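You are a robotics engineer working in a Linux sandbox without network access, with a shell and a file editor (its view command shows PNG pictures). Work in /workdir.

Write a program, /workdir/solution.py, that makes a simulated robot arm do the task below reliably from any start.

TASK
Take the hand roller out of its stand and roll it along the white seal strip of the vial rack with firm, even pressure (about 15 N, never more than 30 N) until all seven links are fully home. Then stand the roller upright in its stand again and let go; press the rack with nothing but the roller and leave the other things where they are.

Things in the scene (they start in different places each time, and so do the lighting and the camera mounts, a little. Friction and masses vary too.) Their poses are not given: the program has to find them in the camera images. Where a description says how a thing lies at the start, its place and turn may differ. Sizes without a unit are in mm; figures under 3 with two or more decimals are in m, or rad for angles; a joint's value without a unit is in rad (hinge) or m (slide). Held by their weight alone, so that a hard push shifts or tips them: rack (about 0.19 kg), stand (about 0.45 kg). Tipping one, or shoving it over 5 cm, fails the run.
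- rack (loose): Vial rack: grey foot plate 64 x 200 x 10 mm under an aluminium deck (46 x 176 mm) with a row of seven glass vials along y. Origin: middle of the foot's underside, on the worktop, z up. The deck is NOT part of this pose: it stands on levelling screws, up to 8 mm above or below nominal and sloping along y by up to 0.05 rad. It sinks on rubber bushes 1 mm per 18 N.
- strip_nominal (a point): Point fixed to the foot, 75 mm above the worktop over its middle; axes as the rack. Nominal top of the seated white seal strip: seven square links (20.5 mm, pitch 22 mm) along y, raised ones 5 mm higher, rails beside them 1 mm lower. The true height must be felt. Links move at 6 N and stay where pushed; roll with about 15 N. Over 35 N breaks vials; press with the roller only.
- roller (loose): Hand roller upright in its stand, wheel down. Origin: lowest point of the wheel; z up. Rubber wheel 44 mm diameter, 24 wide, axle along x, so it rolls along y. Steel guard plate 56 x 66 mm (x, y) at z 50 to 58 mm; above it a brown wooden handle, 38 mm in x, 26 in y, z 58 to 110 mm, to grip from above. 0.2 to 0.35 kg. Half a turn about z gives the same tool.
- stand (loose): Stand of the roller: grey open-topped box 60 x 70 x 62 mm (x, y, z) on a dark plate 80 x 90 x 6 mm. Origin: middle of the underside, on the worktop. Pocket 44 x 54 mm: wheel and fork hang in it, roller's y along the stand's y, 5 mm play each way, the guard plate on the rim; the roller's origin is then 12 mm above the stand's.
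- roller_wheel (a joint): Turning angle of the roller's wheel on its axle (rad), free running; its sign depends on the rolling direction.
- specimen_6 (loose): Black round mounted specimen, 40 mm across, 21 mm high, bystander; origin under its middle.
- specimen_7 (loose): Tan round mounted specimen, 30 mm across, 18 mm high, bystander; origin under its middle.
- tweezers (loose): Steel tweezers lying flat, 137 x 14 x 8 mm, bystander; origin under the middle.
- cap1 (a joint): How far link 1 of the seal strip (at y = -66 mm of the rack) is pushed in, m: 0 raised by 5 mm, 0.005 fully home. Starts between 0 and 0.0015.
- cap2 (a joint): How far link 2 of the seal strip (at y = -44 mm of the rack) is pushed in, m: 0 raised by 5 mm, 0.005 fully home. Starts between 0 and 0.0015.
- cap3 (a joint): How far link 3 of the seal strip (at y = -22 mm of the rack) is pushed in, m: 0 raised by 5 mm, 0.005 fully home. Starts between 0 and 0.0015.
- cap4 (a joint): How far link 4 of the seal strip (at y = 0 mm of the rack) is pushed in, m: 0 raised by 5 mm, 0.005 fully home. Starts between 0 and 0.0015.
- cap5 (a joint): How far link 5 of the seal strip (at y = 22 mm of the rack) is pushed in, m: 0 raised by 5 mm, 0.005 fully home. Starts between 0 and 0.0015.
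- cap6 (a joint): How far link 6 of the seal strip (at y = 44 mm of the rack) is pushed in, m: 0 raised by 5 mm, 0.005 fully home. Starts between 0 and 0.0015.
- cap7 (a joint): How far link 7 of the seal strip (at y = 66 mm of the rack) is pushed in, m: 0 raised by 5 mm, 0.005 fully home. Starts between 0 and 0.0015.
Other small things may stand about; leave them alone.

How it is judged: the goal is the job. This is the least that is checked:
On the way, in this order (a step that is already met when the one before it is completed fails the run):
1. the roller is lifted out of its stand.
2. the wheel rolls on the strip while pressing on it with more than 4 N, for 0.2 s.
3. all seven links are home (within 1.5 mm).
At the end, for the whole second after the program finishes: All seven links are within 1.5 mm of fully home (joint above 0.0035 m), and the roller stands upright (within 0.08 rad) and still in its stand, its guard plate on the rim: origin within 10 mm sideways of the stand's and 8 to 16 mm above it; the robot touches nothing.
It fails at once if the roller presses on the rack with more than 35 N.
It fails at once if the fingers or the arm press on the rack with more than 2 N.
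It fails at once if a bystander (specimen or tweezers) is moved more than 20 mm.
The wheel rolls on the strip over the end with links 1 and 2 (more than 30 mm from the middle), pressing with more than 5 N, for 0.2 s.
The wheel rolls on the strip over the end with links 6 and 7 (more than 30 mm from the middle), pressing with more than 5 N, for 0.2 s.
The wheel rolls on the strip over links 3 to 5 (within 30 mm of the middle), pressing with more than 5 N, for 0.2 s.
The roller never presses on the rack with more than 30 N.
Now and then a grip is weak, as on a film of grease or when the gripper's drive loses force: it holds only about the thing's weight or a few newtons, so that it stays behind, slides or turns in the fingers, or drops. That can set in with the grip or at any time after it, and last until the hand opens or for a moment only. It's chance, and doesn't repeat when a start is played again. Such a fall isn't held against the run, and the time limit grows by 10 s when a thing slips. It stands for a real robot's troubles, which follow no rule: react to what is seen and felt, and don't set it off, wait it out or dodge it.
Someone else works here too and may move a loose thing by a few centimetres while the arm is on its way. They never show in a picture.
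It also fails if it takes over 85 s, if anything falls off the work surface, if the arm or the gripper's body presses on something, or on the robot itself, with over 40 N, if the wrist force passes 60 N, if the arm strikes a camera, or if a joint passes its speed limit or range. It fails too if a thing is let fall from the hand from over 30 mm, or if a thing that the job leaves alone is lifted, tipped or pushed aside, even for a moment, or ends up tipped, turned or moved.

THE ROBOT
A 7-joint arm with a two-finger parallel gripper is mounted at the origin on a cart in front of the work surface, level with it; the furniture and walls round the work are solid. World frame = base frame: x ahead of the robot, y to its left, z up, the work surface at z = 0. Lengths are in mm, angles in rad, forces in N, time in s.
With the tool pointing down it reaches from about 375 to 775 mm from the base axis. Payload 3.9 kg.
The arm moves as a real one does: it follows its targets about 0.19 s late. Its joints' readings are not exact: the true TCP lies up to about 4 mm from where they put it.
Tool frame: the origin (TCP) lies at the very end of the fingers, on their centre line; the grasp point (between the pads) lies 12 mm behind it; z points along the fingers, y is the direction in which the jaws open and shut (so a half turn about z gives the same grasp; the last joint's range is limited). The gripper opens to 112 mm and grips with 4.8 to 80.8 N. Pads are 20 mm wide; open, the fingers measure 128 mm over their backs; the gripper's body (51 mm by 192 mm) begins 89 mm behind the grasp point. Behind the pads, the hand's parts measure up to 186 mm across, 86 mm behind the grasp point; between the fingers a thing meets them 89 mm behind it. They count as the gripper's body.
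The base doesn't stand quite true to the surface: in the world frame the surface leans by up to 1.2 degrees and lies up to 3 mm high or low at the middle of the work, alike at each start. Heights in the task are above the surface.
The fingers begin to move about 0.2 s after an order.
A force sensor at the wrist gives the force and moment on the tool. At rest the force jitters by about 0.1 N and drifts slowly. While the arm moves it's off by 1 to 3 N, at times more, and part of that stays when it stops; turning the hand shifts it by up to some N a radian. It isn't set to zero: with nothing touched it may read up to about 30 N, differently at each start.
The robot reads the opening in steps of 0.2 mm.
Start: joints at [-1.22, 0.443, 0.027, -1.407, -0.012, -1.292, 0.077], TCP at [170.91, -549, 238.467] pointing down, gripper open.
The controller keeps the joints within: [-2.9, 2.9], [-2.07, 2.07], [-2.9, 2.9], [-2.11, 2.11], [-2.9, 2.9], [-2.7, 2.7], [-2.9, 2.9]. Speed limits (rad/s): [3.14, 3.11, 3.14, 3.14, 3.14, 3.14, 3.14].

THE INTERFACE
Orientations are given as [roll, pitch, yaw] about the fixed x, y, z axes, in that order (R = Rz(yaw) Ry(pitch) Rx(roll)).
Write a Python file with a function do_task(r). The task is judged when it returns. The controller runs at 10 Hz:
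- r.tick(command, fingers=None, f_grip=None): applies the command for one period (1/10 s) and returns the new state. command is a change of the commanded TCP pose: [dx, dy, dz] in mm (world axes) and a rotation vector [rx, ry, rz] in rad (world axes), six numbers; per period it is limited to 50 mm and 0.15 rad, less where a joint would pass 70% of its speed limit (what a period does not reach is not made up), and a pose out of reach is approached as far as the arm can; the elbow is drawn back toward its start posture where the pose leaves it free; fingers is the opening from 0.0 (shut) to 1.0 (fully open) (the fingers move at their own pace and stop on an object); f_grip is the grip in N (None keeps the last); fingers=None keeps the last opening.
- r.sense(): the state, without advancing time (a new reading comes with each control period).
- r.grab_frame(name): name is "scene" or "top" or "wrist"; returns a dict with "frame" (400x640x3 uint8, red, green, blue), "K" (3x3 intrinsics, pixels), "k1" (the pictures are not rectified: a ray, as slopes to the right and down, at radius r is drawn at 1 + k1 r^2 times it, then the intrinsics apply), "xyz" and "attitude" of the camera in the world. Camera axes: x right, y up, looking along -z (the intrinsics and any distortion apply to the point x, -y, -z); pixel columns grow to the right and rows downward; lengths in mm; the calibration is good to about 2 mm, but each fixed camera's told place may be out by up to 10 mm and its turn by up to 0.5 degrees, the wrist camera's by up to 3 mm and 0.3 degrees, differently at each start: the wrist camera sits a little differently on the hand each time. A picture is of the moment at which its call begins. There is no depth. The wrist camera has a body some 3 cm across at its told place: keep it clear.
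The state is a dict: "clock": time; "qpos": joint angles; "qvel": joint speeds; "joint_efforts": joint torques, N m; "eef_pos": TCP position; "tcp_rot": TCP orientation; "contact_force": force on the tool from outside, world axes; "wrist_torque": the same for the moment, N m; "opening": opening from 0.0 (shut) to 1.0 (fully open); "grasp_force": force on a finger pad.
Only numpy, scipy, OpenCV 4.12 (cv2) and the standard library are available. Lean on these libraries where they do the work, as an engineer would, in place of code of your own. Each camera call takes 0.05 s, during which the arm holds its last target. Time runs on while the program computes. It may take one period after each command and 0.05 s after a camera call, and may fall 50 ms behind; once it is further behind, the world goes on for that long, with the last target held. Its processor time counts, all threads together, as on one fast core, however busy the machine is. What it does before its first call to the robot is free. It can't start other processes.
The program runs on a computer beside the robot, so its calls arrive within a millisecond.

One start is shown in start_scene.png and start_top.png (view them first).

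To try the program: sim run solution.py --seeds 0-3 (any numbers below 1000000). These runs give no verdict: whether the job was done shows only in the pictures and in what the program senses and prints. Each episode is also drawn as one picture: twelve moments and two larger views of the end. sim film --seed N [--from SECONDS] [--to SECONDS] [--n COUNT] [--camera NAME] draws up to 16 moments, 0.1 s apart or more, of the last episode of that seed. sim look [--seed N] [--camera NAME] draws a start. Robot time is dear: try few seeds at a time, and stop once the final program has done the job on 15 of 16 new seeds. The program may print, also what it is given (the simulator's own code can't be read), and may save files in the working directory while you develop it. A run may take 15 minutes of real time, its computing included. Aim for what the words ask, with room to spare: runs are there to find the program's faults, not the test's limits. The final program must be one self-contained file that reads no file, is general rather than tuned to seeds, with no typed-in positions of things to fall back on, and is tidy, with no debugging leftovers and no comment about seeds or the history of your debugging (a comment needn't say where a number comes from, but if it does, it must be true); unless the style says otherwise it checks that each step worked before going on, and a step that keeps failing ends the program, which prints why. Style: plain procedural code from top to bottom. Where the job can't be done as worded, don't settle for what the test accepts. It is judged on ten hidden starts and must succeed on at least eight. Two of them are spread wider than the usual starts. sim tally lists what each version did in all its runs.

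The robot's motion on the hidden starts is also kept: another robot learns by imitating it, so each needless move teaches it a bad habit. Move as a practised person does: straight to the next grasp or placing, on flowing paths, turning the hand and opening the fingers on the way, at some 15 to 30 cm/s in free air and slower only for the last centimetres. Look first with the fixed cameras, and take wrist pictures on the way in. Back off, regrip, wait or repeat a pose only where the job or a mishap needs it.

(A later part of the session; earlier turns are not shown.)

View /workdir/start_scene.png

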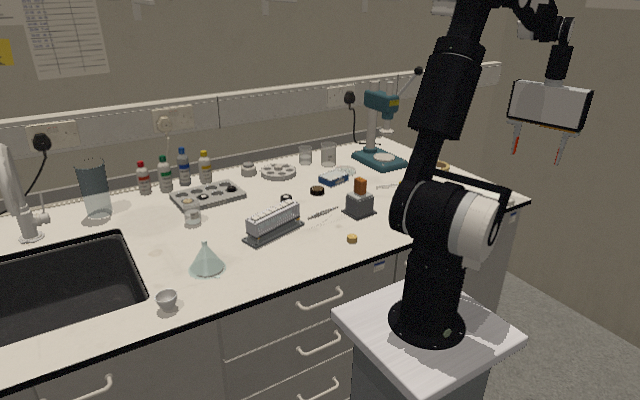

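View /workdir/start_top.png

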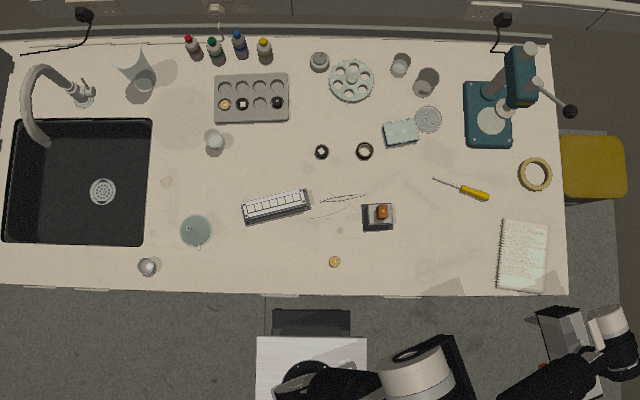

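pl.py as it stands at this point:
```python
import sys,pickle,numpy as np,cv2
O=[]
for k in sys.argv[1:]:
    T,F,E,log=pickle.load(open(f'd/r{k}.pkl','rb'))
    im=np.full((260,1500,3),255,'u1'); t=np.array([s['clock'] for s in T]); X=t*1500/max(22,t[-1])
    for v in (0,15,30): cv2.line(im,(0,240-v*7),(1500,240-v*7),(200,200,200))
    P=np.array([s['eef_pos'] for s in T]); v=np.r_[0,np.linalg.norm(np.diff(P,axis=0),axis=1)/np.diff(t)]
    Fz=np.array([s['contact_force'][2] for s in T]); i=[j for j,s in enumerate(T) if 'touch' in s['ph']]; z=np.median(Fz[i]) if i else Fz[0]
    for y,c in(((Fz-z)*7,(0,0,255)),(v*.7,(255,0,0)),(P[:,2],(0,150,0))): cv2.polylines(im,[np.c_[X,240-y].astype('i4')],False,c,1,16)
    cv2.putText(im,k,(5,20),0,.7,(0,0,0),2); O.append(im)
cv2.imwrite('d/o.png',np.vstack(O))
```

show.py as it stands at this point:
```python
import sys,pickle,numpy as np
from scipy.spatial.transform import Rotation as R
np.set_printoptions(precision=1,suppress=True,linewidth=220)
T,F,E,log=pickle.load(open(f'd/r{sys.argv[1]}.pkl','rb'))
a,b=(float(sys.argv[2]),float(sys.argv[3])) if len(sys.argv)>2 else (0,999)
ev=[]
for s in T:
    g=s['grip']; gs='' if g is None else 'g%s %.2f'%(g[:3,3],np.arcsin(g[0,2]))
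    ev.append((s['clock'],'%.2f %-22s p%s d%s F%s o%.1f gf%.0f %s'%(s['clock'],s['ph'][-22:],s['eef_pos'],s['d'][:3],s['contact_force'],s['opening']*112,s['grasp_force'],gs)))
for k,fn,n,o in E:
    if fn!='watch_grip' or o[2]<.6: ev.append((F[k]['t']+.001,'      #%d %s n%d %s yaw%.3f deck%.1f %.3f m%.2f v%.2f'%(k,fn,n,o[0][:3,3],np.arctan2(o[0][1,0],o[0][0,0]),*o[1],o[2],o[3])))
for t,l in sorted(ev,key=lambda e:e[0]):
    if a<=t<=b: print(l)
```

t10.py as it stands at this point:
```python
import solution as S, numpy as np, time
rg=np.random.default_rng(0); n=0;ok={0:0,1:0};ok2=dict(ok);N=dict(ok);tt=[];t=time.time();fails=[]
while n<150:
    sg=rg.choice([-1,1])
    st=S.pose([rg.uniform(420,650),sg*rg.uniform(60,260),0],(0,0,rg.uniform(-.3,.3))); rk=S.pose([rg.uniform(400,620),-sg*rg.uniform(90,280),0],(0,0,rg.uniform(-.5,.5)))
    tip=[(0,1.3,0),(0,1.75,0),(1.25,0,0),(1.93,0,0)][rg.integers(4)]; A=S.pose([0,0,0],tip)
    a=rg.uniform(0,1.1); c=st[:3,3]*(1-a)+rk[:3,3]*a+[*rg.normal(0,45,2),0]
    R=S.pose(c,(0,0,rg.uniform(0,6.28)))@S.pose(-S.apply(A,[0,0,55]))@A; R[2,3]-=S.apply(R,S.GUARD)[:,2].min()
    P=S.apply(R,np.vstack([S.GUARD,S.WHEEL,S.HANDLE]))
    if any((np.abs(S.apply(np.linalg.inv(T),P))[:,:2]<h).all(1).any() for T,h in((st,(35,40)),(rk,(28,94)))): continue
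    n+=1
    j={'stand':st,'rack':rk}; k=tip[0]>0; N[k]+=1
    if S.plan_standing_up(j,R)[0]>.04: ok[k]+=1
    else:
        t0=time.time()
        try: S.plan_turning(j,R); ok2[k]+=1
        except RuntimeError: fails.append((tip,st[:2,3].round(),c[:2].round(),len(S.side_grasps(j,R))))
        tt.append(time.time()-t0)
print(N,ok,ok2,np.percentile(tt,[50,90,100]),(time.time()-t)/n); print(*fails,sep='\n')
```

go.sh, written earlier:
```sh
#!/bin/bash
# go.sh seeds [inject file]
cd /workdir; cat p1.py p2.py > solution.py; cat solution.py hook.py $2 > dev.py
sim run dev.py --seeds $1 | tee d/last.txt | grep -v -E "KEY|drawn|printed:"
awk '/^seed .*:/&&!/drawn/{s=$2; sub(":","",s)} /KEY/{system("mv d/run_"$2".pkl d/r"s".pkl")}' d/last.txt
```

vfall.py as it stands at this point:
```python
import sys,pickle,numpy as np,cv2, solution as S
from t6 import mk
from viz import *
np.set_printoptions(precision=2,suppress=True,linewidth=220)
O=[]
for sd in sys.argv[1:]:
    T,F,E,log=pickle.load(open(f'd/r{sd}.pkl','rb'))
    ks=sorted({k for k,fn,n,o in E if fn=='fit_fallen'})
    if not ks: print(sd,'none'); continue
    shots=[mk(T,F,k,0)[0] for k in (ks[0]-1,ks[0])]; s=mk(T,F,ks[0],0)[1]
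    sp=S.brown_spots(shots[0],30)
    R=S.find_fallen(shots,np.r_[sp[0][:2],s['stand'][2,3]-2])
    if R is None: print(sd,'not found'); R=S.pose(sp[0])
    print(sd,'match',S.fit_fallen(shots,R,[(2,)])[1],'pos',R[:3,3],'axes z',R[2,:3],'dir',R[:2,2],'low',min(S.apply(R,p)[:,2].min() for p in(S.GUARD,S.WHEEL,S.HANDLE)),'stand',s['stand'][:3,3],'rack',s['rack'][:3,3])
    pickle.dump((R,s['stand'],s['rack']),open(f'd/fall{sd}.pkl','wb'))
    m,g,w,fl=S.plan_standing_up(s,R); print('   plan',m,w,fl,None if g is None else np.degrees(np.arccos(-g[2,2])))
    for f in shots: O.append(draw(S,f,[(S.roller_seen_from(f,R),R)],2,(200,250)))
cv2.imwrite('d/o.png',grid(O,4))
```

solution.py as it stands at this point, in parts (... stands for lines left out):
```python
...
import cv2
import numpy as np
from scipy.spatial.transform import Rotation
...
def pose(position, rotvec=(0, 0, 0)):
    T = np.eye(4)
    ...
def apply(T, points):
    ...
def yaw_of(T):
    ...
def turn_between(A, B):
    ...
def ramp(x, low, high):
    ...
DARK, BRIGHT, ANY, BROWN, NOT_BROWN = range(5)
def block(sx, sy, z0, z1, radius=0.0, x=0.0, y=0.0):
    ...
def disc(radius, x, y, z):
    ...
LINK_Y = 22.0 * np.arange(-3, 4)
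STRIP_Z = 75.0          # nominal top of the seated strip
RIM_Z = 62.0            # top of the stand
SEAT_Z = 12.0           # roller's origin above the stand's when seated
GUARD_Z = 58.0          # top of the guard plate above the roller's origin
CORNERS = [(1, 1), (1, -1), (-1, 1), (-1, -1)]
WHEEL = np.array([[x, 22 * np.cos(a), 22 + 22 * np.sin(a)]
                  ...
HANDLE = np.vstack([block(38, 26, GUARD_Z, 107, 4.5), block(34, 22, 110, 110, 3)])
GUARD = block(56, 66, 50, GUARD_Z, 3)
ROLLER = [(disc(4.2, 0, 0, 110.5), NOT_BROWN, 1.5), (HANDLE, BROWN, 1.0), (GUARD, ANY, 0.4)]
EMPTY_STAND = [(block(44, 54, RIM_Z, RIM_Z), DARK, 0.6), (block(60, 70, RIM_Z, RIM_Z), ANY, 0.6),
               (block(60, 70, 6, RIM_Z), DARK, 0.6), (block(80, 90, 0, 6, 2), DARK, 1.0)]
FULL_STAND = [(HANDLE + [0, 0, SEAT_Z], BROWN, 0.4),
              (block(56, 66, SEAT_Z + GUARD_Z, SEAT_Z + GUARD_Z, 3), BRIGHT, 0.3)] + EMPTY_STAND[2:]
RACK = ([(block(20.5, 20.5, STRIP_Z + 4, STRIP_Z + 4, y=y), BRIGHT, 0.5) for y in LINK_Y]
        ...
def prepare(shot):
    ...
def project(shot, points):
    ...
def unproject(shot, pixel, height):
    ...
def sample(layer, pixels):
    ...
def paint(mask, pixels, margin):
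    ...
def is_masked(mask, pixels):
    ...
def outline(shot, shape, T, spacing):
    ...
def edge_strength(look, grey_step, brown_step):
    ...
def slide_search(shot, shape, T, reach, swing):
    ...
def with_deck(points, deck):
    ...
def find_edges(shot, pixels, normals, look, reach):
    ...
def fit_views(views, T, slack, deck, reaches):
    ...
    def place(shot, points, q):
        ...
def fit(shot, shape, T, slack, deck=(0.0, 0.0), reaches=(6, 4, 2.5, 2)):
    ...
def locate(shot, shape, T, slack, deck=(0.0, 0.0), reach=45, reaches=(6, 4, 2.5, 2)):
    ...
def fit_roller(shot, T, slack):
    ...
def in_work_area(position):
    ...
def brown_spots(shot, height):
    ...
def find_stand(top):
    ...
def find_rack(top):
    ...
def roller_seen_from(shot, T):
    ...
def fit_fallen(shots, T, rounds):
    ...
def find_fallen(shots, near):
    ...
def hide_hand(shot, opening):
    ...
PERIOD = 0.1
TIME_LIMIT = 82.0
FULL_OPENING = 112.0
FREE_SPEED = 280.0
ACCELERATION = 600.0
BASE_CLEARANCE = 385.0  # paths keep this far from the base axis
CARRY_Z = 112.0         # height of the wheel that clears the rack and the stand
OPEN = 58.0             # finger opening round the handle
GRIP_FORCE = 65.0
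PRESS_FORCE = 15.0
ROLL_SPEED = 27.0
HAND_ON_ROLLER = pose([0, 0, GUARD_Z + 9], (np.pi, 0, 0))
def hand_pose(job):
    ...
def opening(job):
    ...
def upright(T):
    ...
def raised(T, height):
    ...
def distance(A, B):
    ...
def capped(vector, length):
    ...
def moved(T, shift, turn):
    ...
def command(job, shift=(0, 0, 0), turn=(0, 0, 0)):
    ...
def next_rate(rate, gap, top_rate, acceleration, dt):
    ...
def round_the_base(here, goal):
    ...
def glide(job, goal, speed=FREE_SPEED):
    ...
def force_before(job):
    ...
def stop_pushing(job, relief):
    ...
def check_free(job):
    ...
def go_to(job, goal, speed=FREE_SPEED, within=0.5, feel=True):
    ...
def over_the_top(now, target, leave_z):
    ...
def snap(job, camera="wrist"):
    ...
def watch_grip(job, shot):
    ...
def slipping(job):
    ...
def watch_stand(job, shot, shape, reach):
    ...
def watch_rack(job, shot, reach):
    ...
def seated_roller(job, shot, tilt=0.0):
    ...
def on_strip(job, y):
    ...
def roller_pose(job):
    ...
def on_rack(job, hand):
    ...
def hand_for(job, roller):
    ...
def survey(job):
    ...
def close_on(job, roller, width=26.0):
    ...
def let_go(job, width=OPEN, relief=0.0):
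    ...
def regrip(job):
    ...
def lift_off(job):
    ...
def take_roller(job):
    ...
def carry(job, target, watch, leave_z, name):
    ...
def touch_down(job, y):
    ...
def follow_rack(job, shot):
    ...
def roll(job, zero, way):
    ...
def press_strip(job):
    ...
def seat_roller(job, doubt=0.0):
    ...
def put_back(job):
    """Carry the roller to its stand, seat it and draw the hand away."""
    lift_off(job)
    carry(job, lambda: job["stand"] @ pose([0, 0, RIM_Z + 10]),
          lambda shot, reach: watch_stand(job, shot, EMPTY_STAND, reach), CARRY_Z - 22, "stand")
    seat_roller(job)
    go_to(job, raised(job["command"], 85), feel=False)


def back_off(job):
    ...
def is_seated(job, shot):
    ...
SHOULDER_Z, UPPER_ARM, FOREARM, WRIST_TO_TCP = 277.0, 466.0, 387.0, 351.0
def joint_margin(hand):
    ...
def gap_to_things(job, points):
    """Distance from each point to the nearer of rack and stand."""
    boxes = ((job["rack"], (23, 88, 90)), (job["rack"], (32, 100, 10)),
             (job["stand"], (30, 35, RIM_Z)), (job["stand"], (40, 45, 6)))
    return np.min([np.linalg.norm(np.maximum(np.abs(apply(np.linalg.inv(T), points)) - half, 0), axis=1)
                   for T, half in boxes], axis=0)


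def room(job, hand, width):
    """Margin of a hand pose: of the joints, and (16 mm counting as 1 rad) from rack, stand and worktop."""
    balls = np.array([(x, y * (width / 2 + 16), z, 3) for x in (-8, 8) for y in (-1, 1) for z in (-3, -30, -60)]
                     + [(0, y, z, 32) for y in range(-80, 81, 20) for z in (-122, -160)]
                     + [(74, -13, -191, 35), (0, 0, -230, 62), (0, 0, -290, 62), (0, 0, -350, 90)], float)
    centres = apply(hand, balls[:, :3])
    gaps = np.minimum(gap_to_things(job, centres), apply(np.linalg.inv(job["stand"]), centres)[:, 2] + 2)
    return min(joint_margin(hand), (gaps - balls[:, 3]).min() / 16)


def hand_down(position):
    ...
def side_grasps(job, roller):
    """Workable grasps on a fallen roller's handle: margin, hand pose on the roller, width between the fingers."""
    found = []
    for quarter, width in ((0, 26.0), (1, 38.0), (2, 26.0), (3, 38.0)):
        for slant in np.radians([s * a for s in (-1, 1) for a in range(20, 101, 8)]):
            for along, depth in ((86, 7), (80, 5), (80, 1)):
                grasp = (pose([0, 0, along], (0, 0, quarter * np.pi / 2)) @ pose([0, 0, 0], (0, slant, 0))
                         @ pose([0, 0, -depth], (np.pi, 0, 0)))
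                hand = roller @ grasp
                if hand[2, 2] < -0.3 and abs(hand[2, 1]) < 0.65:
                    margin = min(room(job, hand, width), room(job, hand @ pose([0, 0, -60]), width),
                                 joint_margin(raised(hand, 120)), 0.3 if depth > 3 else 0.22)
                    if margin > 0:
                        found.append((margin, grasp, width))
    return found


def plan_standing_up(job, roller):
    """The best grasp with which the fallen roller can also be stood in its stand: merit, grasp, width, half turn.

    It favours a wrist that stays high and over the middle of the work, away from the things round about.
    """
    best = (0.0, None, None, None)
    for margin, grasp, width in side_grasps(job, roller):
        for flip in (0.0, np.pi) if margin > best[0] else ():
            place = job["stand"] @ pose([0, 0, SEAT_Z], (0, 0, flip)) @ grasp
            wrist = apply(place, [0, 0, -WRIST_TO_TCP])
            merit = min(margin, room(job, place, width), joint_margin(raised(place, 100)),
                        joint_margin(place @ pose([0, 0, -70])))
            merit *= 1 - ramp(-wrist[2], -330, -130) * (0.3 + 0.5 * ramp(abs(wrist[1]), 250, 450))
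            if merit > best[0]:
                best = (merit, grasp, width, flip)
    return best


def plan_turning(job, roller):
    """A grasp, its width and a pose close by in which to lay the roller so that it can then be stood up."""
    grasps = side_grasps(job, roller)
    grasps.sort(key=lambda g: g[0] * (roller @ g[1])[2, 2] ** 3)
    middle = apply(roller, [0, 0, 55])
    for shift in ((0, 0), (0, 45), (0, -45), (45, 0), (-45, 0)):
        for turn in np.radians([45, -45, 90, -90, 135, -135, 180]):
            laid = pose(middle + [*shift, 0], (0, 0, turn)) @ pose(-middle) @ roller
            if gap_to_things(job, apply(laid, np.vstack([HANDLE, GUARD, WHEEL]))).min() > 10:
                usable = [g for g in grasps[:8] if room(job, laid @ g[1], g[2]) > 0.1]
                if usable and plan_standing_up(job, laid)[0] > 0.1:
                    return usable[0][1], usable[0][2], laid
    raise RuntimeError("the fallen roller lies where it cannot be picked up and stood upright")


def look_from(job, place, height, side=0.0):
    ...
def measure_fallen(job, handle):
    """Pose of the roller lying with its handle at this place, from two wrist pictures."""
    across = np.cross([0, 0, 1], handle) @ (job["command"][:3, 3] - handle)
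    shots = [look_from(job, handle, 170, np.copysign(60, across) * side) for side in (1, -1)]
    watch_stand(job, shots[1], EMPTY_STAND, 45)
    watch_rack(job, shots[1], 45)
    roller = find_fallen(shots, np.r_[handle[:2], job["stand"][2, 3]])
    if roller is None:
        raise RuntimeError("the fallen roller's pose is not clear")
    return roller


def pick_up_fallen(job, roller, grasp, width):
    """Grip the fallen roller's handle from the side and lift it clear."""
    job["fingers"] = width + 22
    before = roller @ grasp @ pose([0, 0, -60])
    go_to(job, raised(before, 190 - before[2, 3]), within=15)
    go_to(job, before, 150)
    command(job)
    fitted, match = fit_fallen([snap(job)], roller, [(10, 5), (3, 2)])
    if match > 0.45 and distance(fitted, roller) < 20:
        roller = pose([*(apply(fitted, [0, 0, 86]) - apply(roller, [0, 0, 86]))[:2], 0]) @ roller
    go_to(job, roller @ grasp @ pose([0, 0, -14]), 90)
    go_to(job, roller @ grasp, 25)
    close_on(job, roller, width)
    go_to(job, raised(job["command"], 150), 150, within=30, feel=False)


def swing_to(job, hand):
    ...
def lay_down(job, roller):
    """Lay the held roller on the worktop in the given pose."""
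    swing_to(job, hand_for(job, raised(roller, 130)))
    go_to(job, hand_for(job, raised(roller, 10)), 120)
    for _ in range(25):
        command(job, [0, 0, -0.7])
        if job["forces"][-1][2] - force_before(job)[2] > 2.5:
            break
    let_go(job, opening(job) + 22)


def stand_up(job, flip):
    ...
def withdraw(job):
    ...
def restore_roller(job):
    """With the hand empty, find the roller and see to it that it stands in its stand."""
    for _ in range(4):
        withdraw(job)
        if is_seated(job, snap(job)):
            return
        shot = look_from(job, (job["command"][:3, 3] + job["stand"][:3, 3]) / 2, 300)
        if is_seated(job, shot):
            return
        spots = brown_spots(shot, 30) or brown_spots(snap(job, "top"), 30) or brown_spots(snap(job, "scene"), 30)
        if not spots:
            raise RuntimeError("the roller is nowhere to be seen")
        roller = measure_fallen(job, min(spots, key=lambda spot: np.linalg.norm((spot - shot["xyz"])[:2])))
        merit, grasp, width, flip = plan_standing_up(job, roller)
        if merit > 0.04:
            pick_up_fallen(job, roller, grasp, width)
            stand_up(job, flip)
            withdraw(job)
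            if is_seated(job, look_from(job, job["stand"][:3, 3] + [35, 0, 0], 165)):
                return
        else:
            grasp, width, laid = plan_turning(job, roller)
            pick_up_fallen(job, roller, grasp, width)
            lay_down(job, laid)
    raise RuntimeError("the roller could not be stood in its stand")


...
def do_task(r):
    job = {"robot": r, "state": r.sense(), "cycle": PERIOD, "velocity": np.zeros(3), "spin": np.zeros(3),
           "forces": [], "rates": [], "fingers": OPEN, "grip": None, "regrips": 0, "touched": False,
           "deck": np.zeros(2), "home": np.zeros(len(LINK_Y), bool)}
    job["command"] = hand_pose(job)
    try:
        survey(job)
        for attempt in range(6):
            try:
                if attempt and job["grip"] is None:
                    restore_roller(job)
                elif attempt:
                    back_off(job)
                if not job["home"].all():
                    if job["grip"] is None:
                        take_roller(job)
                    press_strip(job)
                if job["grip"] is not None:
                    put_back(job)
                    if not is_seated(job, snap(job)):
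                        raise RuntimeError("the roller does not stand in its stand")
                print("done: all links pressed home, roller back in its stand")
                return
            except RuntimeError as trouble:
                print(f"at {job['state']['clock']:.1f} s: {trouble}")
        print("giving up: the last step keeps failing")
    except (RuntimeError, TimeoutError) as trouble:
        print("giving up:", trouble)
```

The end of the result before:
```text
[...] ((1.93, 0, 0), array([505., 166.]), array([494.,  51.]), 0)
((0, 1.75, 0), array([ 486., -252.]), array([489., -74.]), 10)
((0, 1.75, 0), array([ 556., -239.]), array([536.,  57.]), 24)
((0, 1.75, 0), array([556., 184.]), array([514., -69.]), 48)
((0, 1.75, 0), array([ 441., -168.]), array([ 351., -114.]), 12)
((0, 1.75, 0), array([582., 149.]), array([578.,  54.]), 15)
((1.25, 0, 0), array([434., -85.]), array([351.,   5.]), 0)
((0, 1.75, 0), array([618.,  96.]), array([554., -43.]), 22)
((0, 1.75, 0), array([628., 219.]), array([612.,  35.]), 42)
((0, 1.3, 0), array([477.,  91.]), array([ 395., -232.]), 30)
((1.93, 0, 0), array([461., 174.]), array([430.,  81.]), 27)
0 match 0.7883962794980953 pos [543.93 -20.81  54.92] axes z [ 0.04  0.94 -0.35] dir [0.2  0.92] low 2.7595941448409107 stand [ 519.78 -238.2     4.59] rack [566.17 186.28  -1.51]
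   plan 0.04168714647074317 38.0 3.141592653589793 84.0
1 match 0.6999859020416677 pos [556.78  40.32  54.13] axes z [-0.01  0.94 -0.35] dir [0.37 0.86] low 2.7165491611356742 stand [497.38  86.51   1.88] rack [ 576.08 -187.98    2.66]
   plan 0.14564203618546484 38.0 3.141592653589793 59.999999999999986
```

```bash
cd /workdir; cat > inj_drop.py <<'E'
def _inject(s,ph,j,fi,fg):
    u=(_F[0]['xyz'][0]*7.3)%1; back=(_F[0]['xyz'][1]*3.7)%1>.5
    if ph==('put_back/carry' if back else 'press_strip/carry') and s.n==0:
        p=j['state']['eef_pos']; a=np.linalg.norm(p[:2]-j['stand'][:2,3])/np.linalg.norm((j['rack']-j['stand'])[:2,3])
        if (a<.75+.5*u if back else a>.02+.5*u): s.n=1
    if 0<s.n<3:
        s.n+=1; return .29,fg
    return fi,fg
E
./go.sh 17-22 inj_drop.py; python3 vfall.py 17 18 19 20 21 22
```

View /workdir/d/o.png

```text
seed 17: ran (37.89 s, 0.54 s of it while the program computed)
  peaks (forces smoothed over 0.04 s; joint_speed as a share of its limit): {'wrist_N': 15.77, 'joint_speed': 0.44}
    at 16.8 s: the roller slipped out of the fingers
    done: all links pressed home, roller back in its stand
seed 18: ran (61.51 s, 1.91 s of it while the program computed)
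  peaks (forces smoothed over 0.04 s; joint_speed as a share of its limit): {'wrist_N': 21.57, 'joint_speed': 0.43}; upsets: ['rack was moved 35 mm at 9.5 s']
    at 6.5 s: the roller slipped out of the fingers
    done: all links pressed home, roller back in its stand
seed 19: ran (38.63 s, 6.12 s of it while the program computed)
  peaks (forces smoothed over 0.04 s; joint_speed as a share of its limit): {'wrist_N': 13.76, 'joint_speed': 0.32}
    at 7.1 s: the grip is weak or slipping, gripping again
    at 15.3 s: the roller slipped out of the fingers
    at 18.9 s: the fallen roller lies where it cannot be picked up and stood upright
    at 23.1 s: the fallen roller lies where it cannot be picked up and stood upright
    at 27.4 s: the fallen roller lies where it cannot be picked up and stood upright
    at 31.7 s: the fallen roller lies where it cannot be picked up and stood upright
    at 36.0 s: the fallen roller lies where it cannot be picked up and stood upright
    giving up: the last step keeps failing
seed 20: ran (22.52 s, 2.32 s of it while the program computed)
  peaks (forces smoothed over 0.04 s; joint_speed as a share of its limit): {'wrist_N': 4.22, 'joint_speed': 0.2}; upsets: ['rack was moved 26 mm at 1.4 s']
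    at 6.0 s: the roller slipped out of the fingers
    at 8.6 s: the fallen roller lies where it cannot be picked up and stood upright
    at 11.6 s: the fallen roller lies where it cannot be picked up and stood upright
    at 14.6 s: the fallen roller lies where it cannot be picked up and stood upright
    at 17.7 s: the fallen roller lies where it cannot be picked up and stood upright
    at 20.7 s: the fallen roller lies where it cannot be picked up and stood upright
    giving up: the last step keeps failing
seed 21: ran (43.97 s, 0.47 s of it while the program computed)
  peaks (forces smoothed over 0.04 s; joint_speed as a share of its limit): {'wrist_N': 34.04, 'joint_speed': 0.48}
    at 5.9 s: the roller slipped out of the fingers
    done: all links pressed home, roller back in its stand
seed 22: ran (42.45 s, 0.55 s of it while the program computed)
  peaks (forces smoothed over 0.04 s; joint_speed as a share of its limit): {'wrist_N': 25.32, 'joint_speed': 0.33}
    at 6.2 s: the roller slipped out of the fingers
    done: all links pressed home, roller back in its stand
6 run
17 not found
17 match 0.1646278829092071 pos [ 705.9  -144.54   30.  ] axes z [0. 0. 1.] dir [0. 0.] low 30.0 stand [582.26 231.17   5.28] rack [ 572.89 -224.39    2.76]
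   plan 0.3 38.0 0.0 20.00000000000001
18 match 0.7801027985563053 pos [439.78 -34.43  40.47] axes z [-0.98 -0.   -0.17] dir [ 0.25 -0.95] low 2.6981986462722034 stand [417.22 222.13   0.42] rack [ 443.58 -261.49    0.  ]
   plan 0.0 None None None
Traceback (most recent call last):
  File "/workdir/vfall.py", line 12, in <module>
    R=S.find_fallen(shots,np.r_[sp[0][:2],s['stand'][2,3]-2])
                                ~~^^^
IndexError: list index out of range
```

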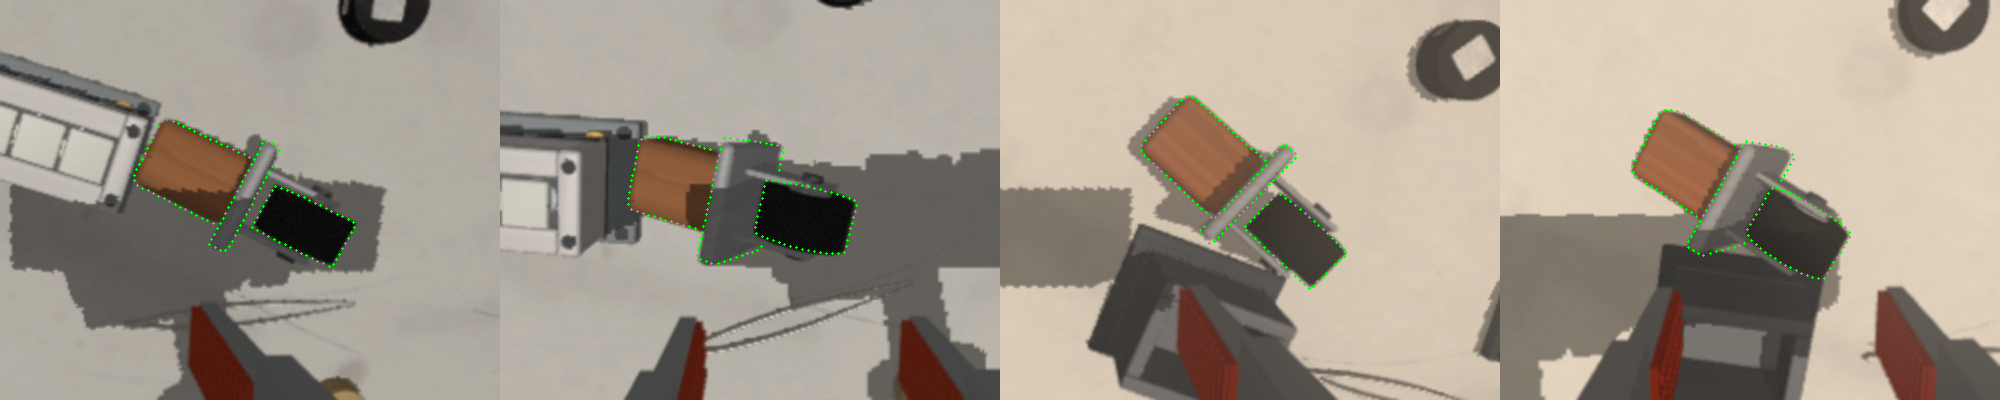

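```bash
cd /workdir; python3 - <<'E'
s=open('vfall.py').read()
s=s.replace("sp=S.brown_spots(shots[0],30)","sp=[S.apply([o for k,fn,n,o in E if fn=='fit_fallen'][0][0],[0,0,24])]; print(sd,[p.round() for f in shots for p in S.brown_spots(f,30)])")
s=s.replace("    for f in shots: O","    print('   grasps',len(S.side_grasps(s,R)))\n    for f in shots: O")
open('vfall.py','w').write(s)
E
python3 vfall.py 17 19 20 21; python3 pl.py 21; cp d/o.png d/o2.png; python3 vfall.py 17 19 20 21 >/dev/null; python3 - <<'E'
import pickle,numpy as np
T=pickle.load(open('d/r21.pkl','rb'))[0]
F=np.array([s['contact_force'] for s in T]); d=np.linalg.norm(F-np.median(F,0),axis=1)
for s,x in zip(T,d):
    if x>22: print(s['clock'],s['ph'],x)
E
```

View /workdir/d/o.png

```text
17 [array([ 706., -145.,   30.]), array([555.,  57.,  30.]), array([ 689., -144.,   30.]), array([552.,  63.,  30.])]
17 match 0.7741809954084542 pos [579.87 -20.05  55.55] axes z [ 0.02  0.93 -0.36] dir [-0.3   0.88] low 3.3774894842603516 stand [582.26 231.17   5.28] rack [ 572.89 -224.39    2.76]
   plan 0.2455450418859417 38.0 3.141592653589793 68.00000000000001
   grasps 36
19 [array([339., 185.,  30.])]
19 match 0.6497608302161098 pos [345.66  99.18  47.81] axes z [ 0.05  0.92 -0.38] dir [-0.11  0.92] low -6.1171902539622565 stand [ 383.3  -173.13   -2.62] rack [594.56 267.04   1.57]
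   plan 0.025400947177790897 38.0 3.141592653589793 84.0
   grasps 27
20 [array([478., -52.,  30.]), array([476., -44.,  30.])]
20 match 0.7697452797236402 pos [ 501.75 -129.2    58.01] axes z [ 0.18  0.91 -0.37] dir [-0.29  0.88] low 2.0373622549781416 stand [545.55  84.75   4.8 ] rack [ 412.53 -153.52   -0.63]
   plan 0.0 None None None
   grasps 0
21 [array([497., 150.,  30.]), array([500., 142.,  30.])]
21 match 0.5263296488246874 pos [514.25  72.71  72.45] axes z [ 0.04  0.87 -0.49] dir [-0.17  0.85] low 8.09997447179255 stand [ 560.91 -215.14    5.72] rack [463.11 258.33  -0.33]
   plan 0.0 None None None
   grasps 6
26.8167 press_strip/lift_off 33.61819140090698
```

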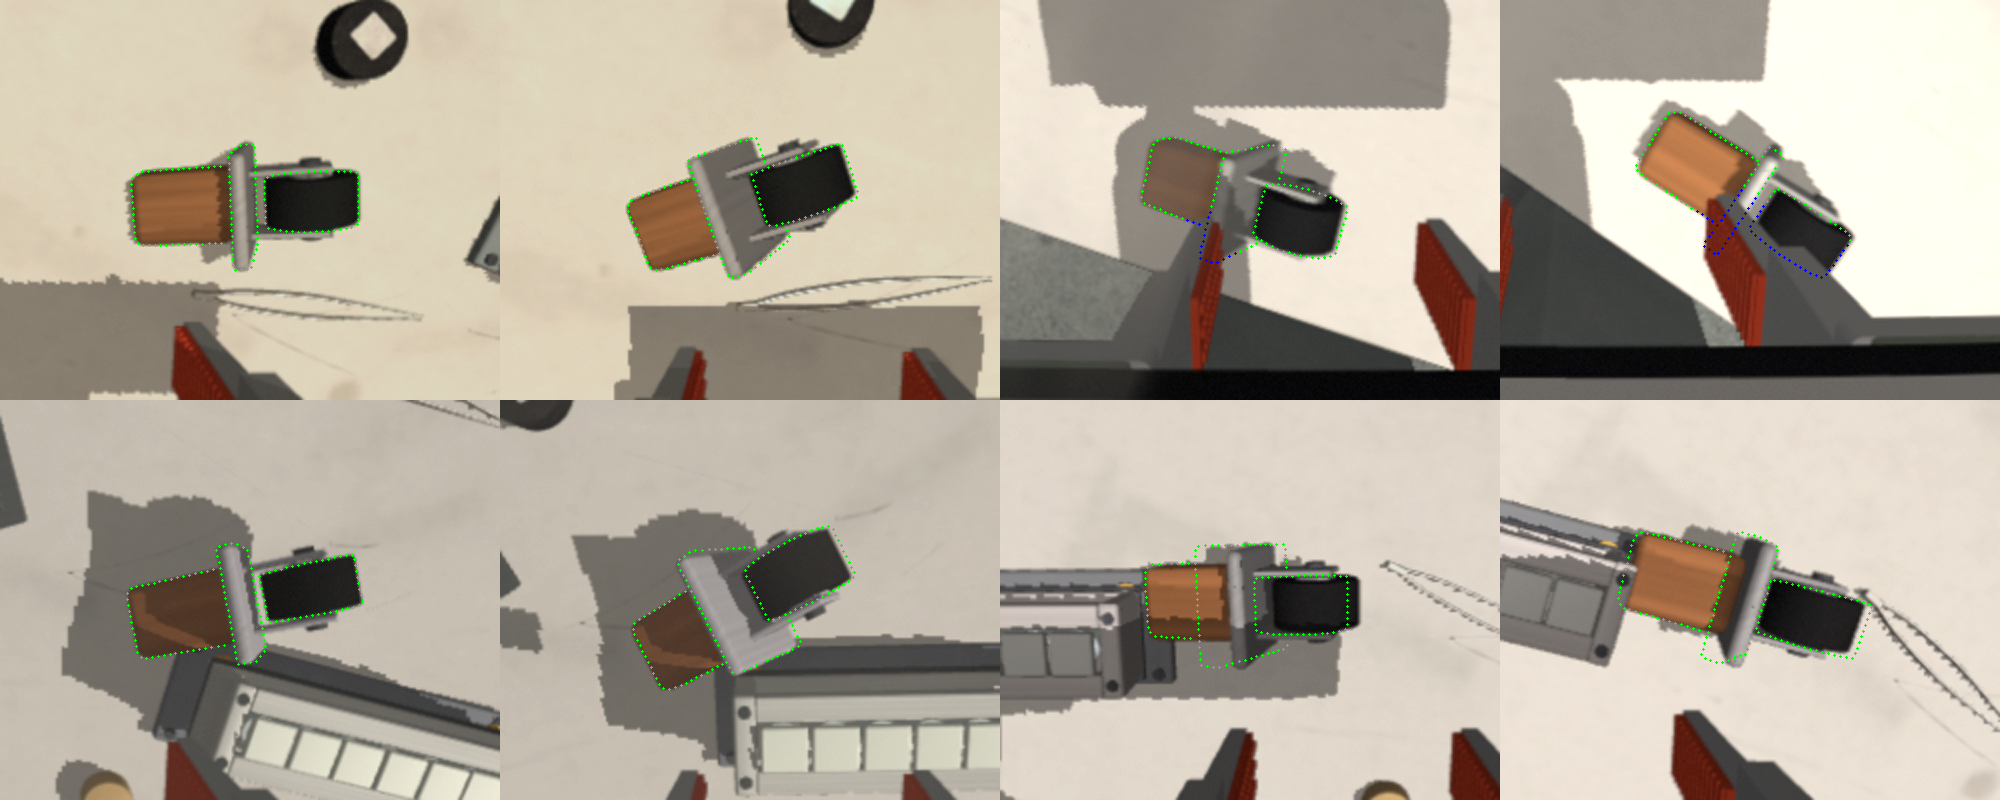

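```bash
cd /workdir; python3 show.py 21 24.5 27.3 | cut -c1-150 | sed 's/  */ /g'; python3 - <<'E'
def rep(a,b):
    global s
    assert a in s,a
    s=s.replace(a,b)
def sub(a,b,new):
    global s
    i=s.index(a); j=s.index(b,i); s=s[:i]+new+s[j:]
s=open('p2.py').read()
rep("def room(job, hand, width):","def room(job, hand, width, floor):")
rep('from rack, stand and worktop."""','from rack, stand and the floor height."""')
rep("(width / 2 + 16), z, 3) for x in (-8, 8) for y in (-1, 1) for z in (-3, -30, -60)]","(width / 2 + out), z, 3) for x in (-7, 7) for y in (-1, 1)\n                      for z, out in ((-3, 13), (-30, 18), (-60, 26))]")
rep('apply(np.linalg.inv(job["stand"]), centres)[:, 2] + 2)','centres[:, 2] - floor + 1)')
rep('''    found = []
    for quarter''','''    found, floor = [], apply(roller, GUARD)[:, 2].min()
    for quarter''')
rep("((86, 7), (80, 5), (80, 1))","((86, 7), (80, 5), (80, 1), (97, 2))")
rep("min(room(job, hand, width), room(job, hand @ pose([0, 0, -60]), width),","min(room(job, hand, width, floor), room(job, hand @ pose([0, 0, -60]), width, floor),")
rep("room(job, place, width), joint",'room(job, place, width, job["stand"][2, 3]), joint')
rep('''    for shift in ((0, 0), (0, 45), (0, -45), (45, 0), (-45, 0)):
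        for turn in np.radians([45, -45, 90, -90, 135, -135, 180]):
            laid = pose(middle + [*shift, 0], (0, 0, turn)) @ pose(-middle) @ roller''','''    floor = apply(roller, GUARD)[:, 2].min()
    between = (job["stand"] + job["rack"])[:2, 3] / 2
    between *= np.clip(np.linalg.norm(between), 500, 600) / np.linalg.norm(between)
    for share in (0.0, 0.5, 1.0) if grasps else ():
        for turn in np.radians([0, 45, -45, 90, -90, 135, -135, 180]):
            laid = pose(middle + [*(share * (between - middle[:2])), 0], (0, 0, turn)) @ pose(-middle) @ roller''')
rep("if room(job, laid @ g[1], g[2]) > 0.1]","if room(job, laid @ g[1], g[2], floor) > g[0] / 2]")
rep("plan_standing_up(job, laid)[0] > 0.1","plan_standing_up(job, laid)[0] > 0.07")
rep("grasps[:8]","grasps[:12]")
rep("width + 22","width + 16"); rep("opening(job) + 22","opening(job) + 16")
rep("a pose close by in which","a pose in which")
rep("if merit > 0.04","if merit > 0.03")
rep('''    roller = find_fallen(shots, np.r_[handle[:2], job["stand"][2, 3]])
    if roller is None:
        raise RuntimeError("the fallen roller's pose is not clear")
    return roller
''','''    return find_fallen(shots, np.r_[handle[:2], job["stand"][2, 3]])


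def search_roller(job, shot):
    """Pose of the fallen roller, looked for at the brown patches in this wrist picture, then in the fixed cameras."""
    tried = []
    for camera in ("wrist", "top", "scene"):
        spots = brown_spots(shot if camera == "wrist" else snap(job, camera), 30)
        for spot in sorted(spots, key=lambda spot: np.linalg.norm((spot - shot["hand"][:3, 3])[:2])):
            if all(np.linalg.norm(spot - other) > 40 for other in tried):
                tried.append(spot)
                roller = measure_fallen(job, spot)
                if roller is not None:
                    return roller
    raise RuntimeError("the fallen roller is not found")
''')
rep('from two wrist pictures."""','from two wrist pictures, or None."""')
sub('        spots = brown_spots(shot, 30) or','        merit, grasp','        roller = search_roller(job, shot)\n')
sub('    try:\n        survey','    except (RuntimeError, TimeoutError)','''    troubles = []
    try:
        survey(job)
        while True:
            try:
                if troubles and job["grip"] is None:
                    restore_roller(job)
                elif troubles:
                    back_off(job)
                if not job["home"].all():
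                    if job["grip"] is None:
                        take_roller(job)
                    press_strip(job)
                if job["grip"] is not None:
                    put_back(job)
                print("done: all links pressed home, roller back in its stand")
                return
            except RuntimeError as trouble:
                print(f"at {job['state']['clock']:.1f} s: {trouble}")
                troubles.append(str(trouble))
                if troubles.count(str(trouble)) == 3:
                    raise
''')
rep('''    go_to(job, raised(job["command"], 85), feel=False)
''','''    go_to(job, raised(job["command"], 85), feel=False)
    if not is_seated(job, snap(job)):
        raise RuntimeError("the roller does not stand in its stand")
''')
open('p2.py','w').write(s)
E
cat p1.py p2.py > solution.py; sed -i 's/>.04/>.03/' t10.py; python3 t10.py | head -1; python3 vfall.py 19 20 | grep -E "plan|grasps"
```

```text
24.57 store_roller/look_from p[ 559.5 -205.1 166.6] d[0. 0. 0.] F[-5. 4.7 -0.6] o58.0 gf0 
24.67 store_roller/look_from p[ 559.6 -205.1 166.6] d[0. 0. 0.] F[-4.9 4.7 0. ] o58.0 gf0 
24.77 store_roller/look_from p[ 559.6 -205.1 166.6] d[0. 0. 0.] F[-5.4 3.9 -0.9] o58.0 gf0 
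24.87 store_roller/look_from p[ 559.5 -205.3 166.7] d[0. 0. 0.] F[-5.1 4.6 -0.5] o58.0 gf0 
24.97 store_roller/look_from p[ 559.4 -205.6 167.1] d[0. 0. 0.] F[-4.6 4.1 -0.1] o58.0 gf0 
25.07 store_roller/look_from p[ 559.2 -205.9 167.4] d[0. 0. 0.] F[-4.4 3.8 0.2] o58.0 gf0 
 #26 locate n4 [ 558.9 -214. 5.6] yaw-0.217 deck0.0 0.000 m0.68 v1.00
 #26 fit_roller n2 [ 554.3 -215.5 15.5] yaw-0.198 deck0.0 0.000 m0.81 v1.00
 #26 fit_roller n3 [ 554.4 -215.5 15.2] yaw-0.195 deck0.0 0.000 m0.78 v1.00
 #27 locate n4 [ 559. -214. 6.1] yaw-0.217 deck0.0 0.000 m0.66 v1.00
 #27 fit_roller n2 [ 556.8 -213.8 17.9] yaw-0.192 deck0.0 0.000 m0.57 v1.00
 #27 fit_roller n3 [ 556.1 -214.3 17.9] yaw-0.190 deck0.0 0.000 m0.60 v1.00
25.27 take_roller p[ 559.8 -203.4 166.1] d[ -2.3 -12.9 4.6] F[-4.6 4.7 -1. ] o58.0 gf0 
25.37 take_roller p[ 559.5 -206.6 166.7] d[-1.4 -6.2 -5.6] F[-4.2 4.9 -0.5] o58.0 gf0 
 #28 locate n4 [ 559. -214.2 6.5] yaw-0.220 deck0.0 0.000 m0.66 v1.00
 #28 fit_roller n2 [ 557.2 -213.8 18.3] yaw-0.194 deck0.0 0.000 m0.66 v1.00
 #28 fit_roller n3 [ 556.3 -214. 18.3] yaw-0.193 deck0.0 0.000 m0.54 v1.00
25.52 take_roller p[ 558.3 -215.4 164.7] d[ -1.2 -1.6 -27.1] F[-3.9 3.7 0.7] o58.0 gf0 
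25.62 take_roller p[ 558.5 -219.4 156.7] d[ 0. 3.5 -19.5] F[-4.2 3.9 1.3] o58.0 gf0 
 #29 locate n4 [ 559. -214.2 6.7] yaw-0.216 deck0.0 0.000 m0.65 v0.92
 #29 fit_roller n2 [ 557.2 -213.8 18.6] yaw-0.210 deck0.0 0.000 m0.60 v1.00
 #29 fit_roller n3 [ 556.5 -213.6 18.5] yaw-0.207 deck0.0 0.000 m0.61 v0.97
25.77 take_roller p[ 557.7 -218.8 133.4] d[ 0. 3.1 -22.3] F[-4.6 4.7 -0.9] o58.0 gf0 
25.87 take_roller p[ 558. -217.3 117.6] d[ 0.2 1.2 -8. ] F[-4.5 4.9 -0.3] o58.0 gf0 
25.97 take_roller p[ 557.4 -215.6 103.3] d[ 0. 0.2 -1.4] F[-4.5 5.8 -0.5] o58.0 gf0 
26.07 take_roller p[ 556.8 -214.4 93.8] d[0. 0. 0.] F[-4.9 4.9 -0.4] o58.0 gf0 
26.17 take_roller/close_on p[ 556.5 -213.8 89.2] d[0. 0. 0.] F[-5. 4.3 -0.8] o58.0 gf0 
26.27 take_roller/close_on p[ 556.2 -213.9 87.3] d[0. 0. 0.] F[-4.8 4.1 -0.6] o58.0 gf0 
26.37 take_roller/close_on p[ 556.1 -214. 86.5] d[0. 0. 0.] F[-4.8 4.1 -0.4] o50.2 gf0 
26.47 take_roller/close_on p[ 555.8 -214.1 85.8] d[0. 0. 0.] F[-4.7 4. -0.5] o38.4 gf0 
26.57 take_roller/close_on p[ 555.6 -214. 85.2] d[0. 0. 0.] F[-4.4 5.7 -0.2] o26.0 gf4 
26.67 take_roller/close_on p[ 555.8 -214.1 85.1] d[0. 0. 0.] F[-8.7 7.8 19.1] o25.6 gf65 
 #30 fit_roller n2 [ 555. -214.4 15. ] yaw-0.205 deck0.0 0.000 m0.93 v0.84
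 #30 fit_roller n3 [ 555.4 -214.7 14.7] yaw-0.205 deck0.0 0.000 m0.84 v0.90
26.82 press_strip/lift_off p[ 556.1 -214.5 85.1] d[0. 0. 8.2] F[-11. 9.7 31.6] o25.6 gf65 g[-1. 0.9 70.4] 0.00
26.92 press_strip/lift_off p[ 556.1 -214.4 85.2] d[0. 0. 5.5] F[-4.2 4.3 -3.5] o25.6 gf65 g[-1. 0.9 70.4] 0.00
27.02 press_strip/lift_off p[ 553.3 -213.2 87.5] d[0. 0. 5.5] F[-5.4 4.6 -3.8] o25.6 gf65 g[-1. 0.9 70.4] 0.00
27.12 press_strip/lift_off p[ 552.3 -213.1 94. ] d[0. 0. 5.5] F[-5.2 4.3 -3.1] o25.6 gf65 g[-1. 0.9 70.4] 0.00
 #31 fit_roller n2 [ 550.8 -213.3 23.3] yaw-0.205 deck0.0 0.000 m0.91 v0.86
 #31 fit_roller n3 [ 551.2 -213.4 23.7] yaw-0.205 deck0.0 0.000 m0.80 v0.90
27.27 press_strip/carry p[ 554.5 -213.7 105.9] d[ 0. 0. 28.5] F[-4. 4.5 -4.9] o25.6 gf65 g[-1. 0.9 70.4] 0.00
 #32 fit_roller n2 [ 553.4 -214.1 35.1] yaw-0.205 deck0.0 0.000 m0.93 v0.86
 #32 fit_roller n3 [ 553.8 -214.2 35.7] yaw-0.205 deck0.0 0.000 m0.82 v0.90
{0: 76, 1: 74} {0: 27, 1: 52} {0: 32, 1: 15} [0.55382514 3.31494212 7.26648927] 0.7901576312383016
   plan 0.030750133351943376 38.0 3.141592653589793 84.0
   grasps 38
   plan 0.15021692649446747 38.0 3.141592653589793 76.0
   grasps 8
```

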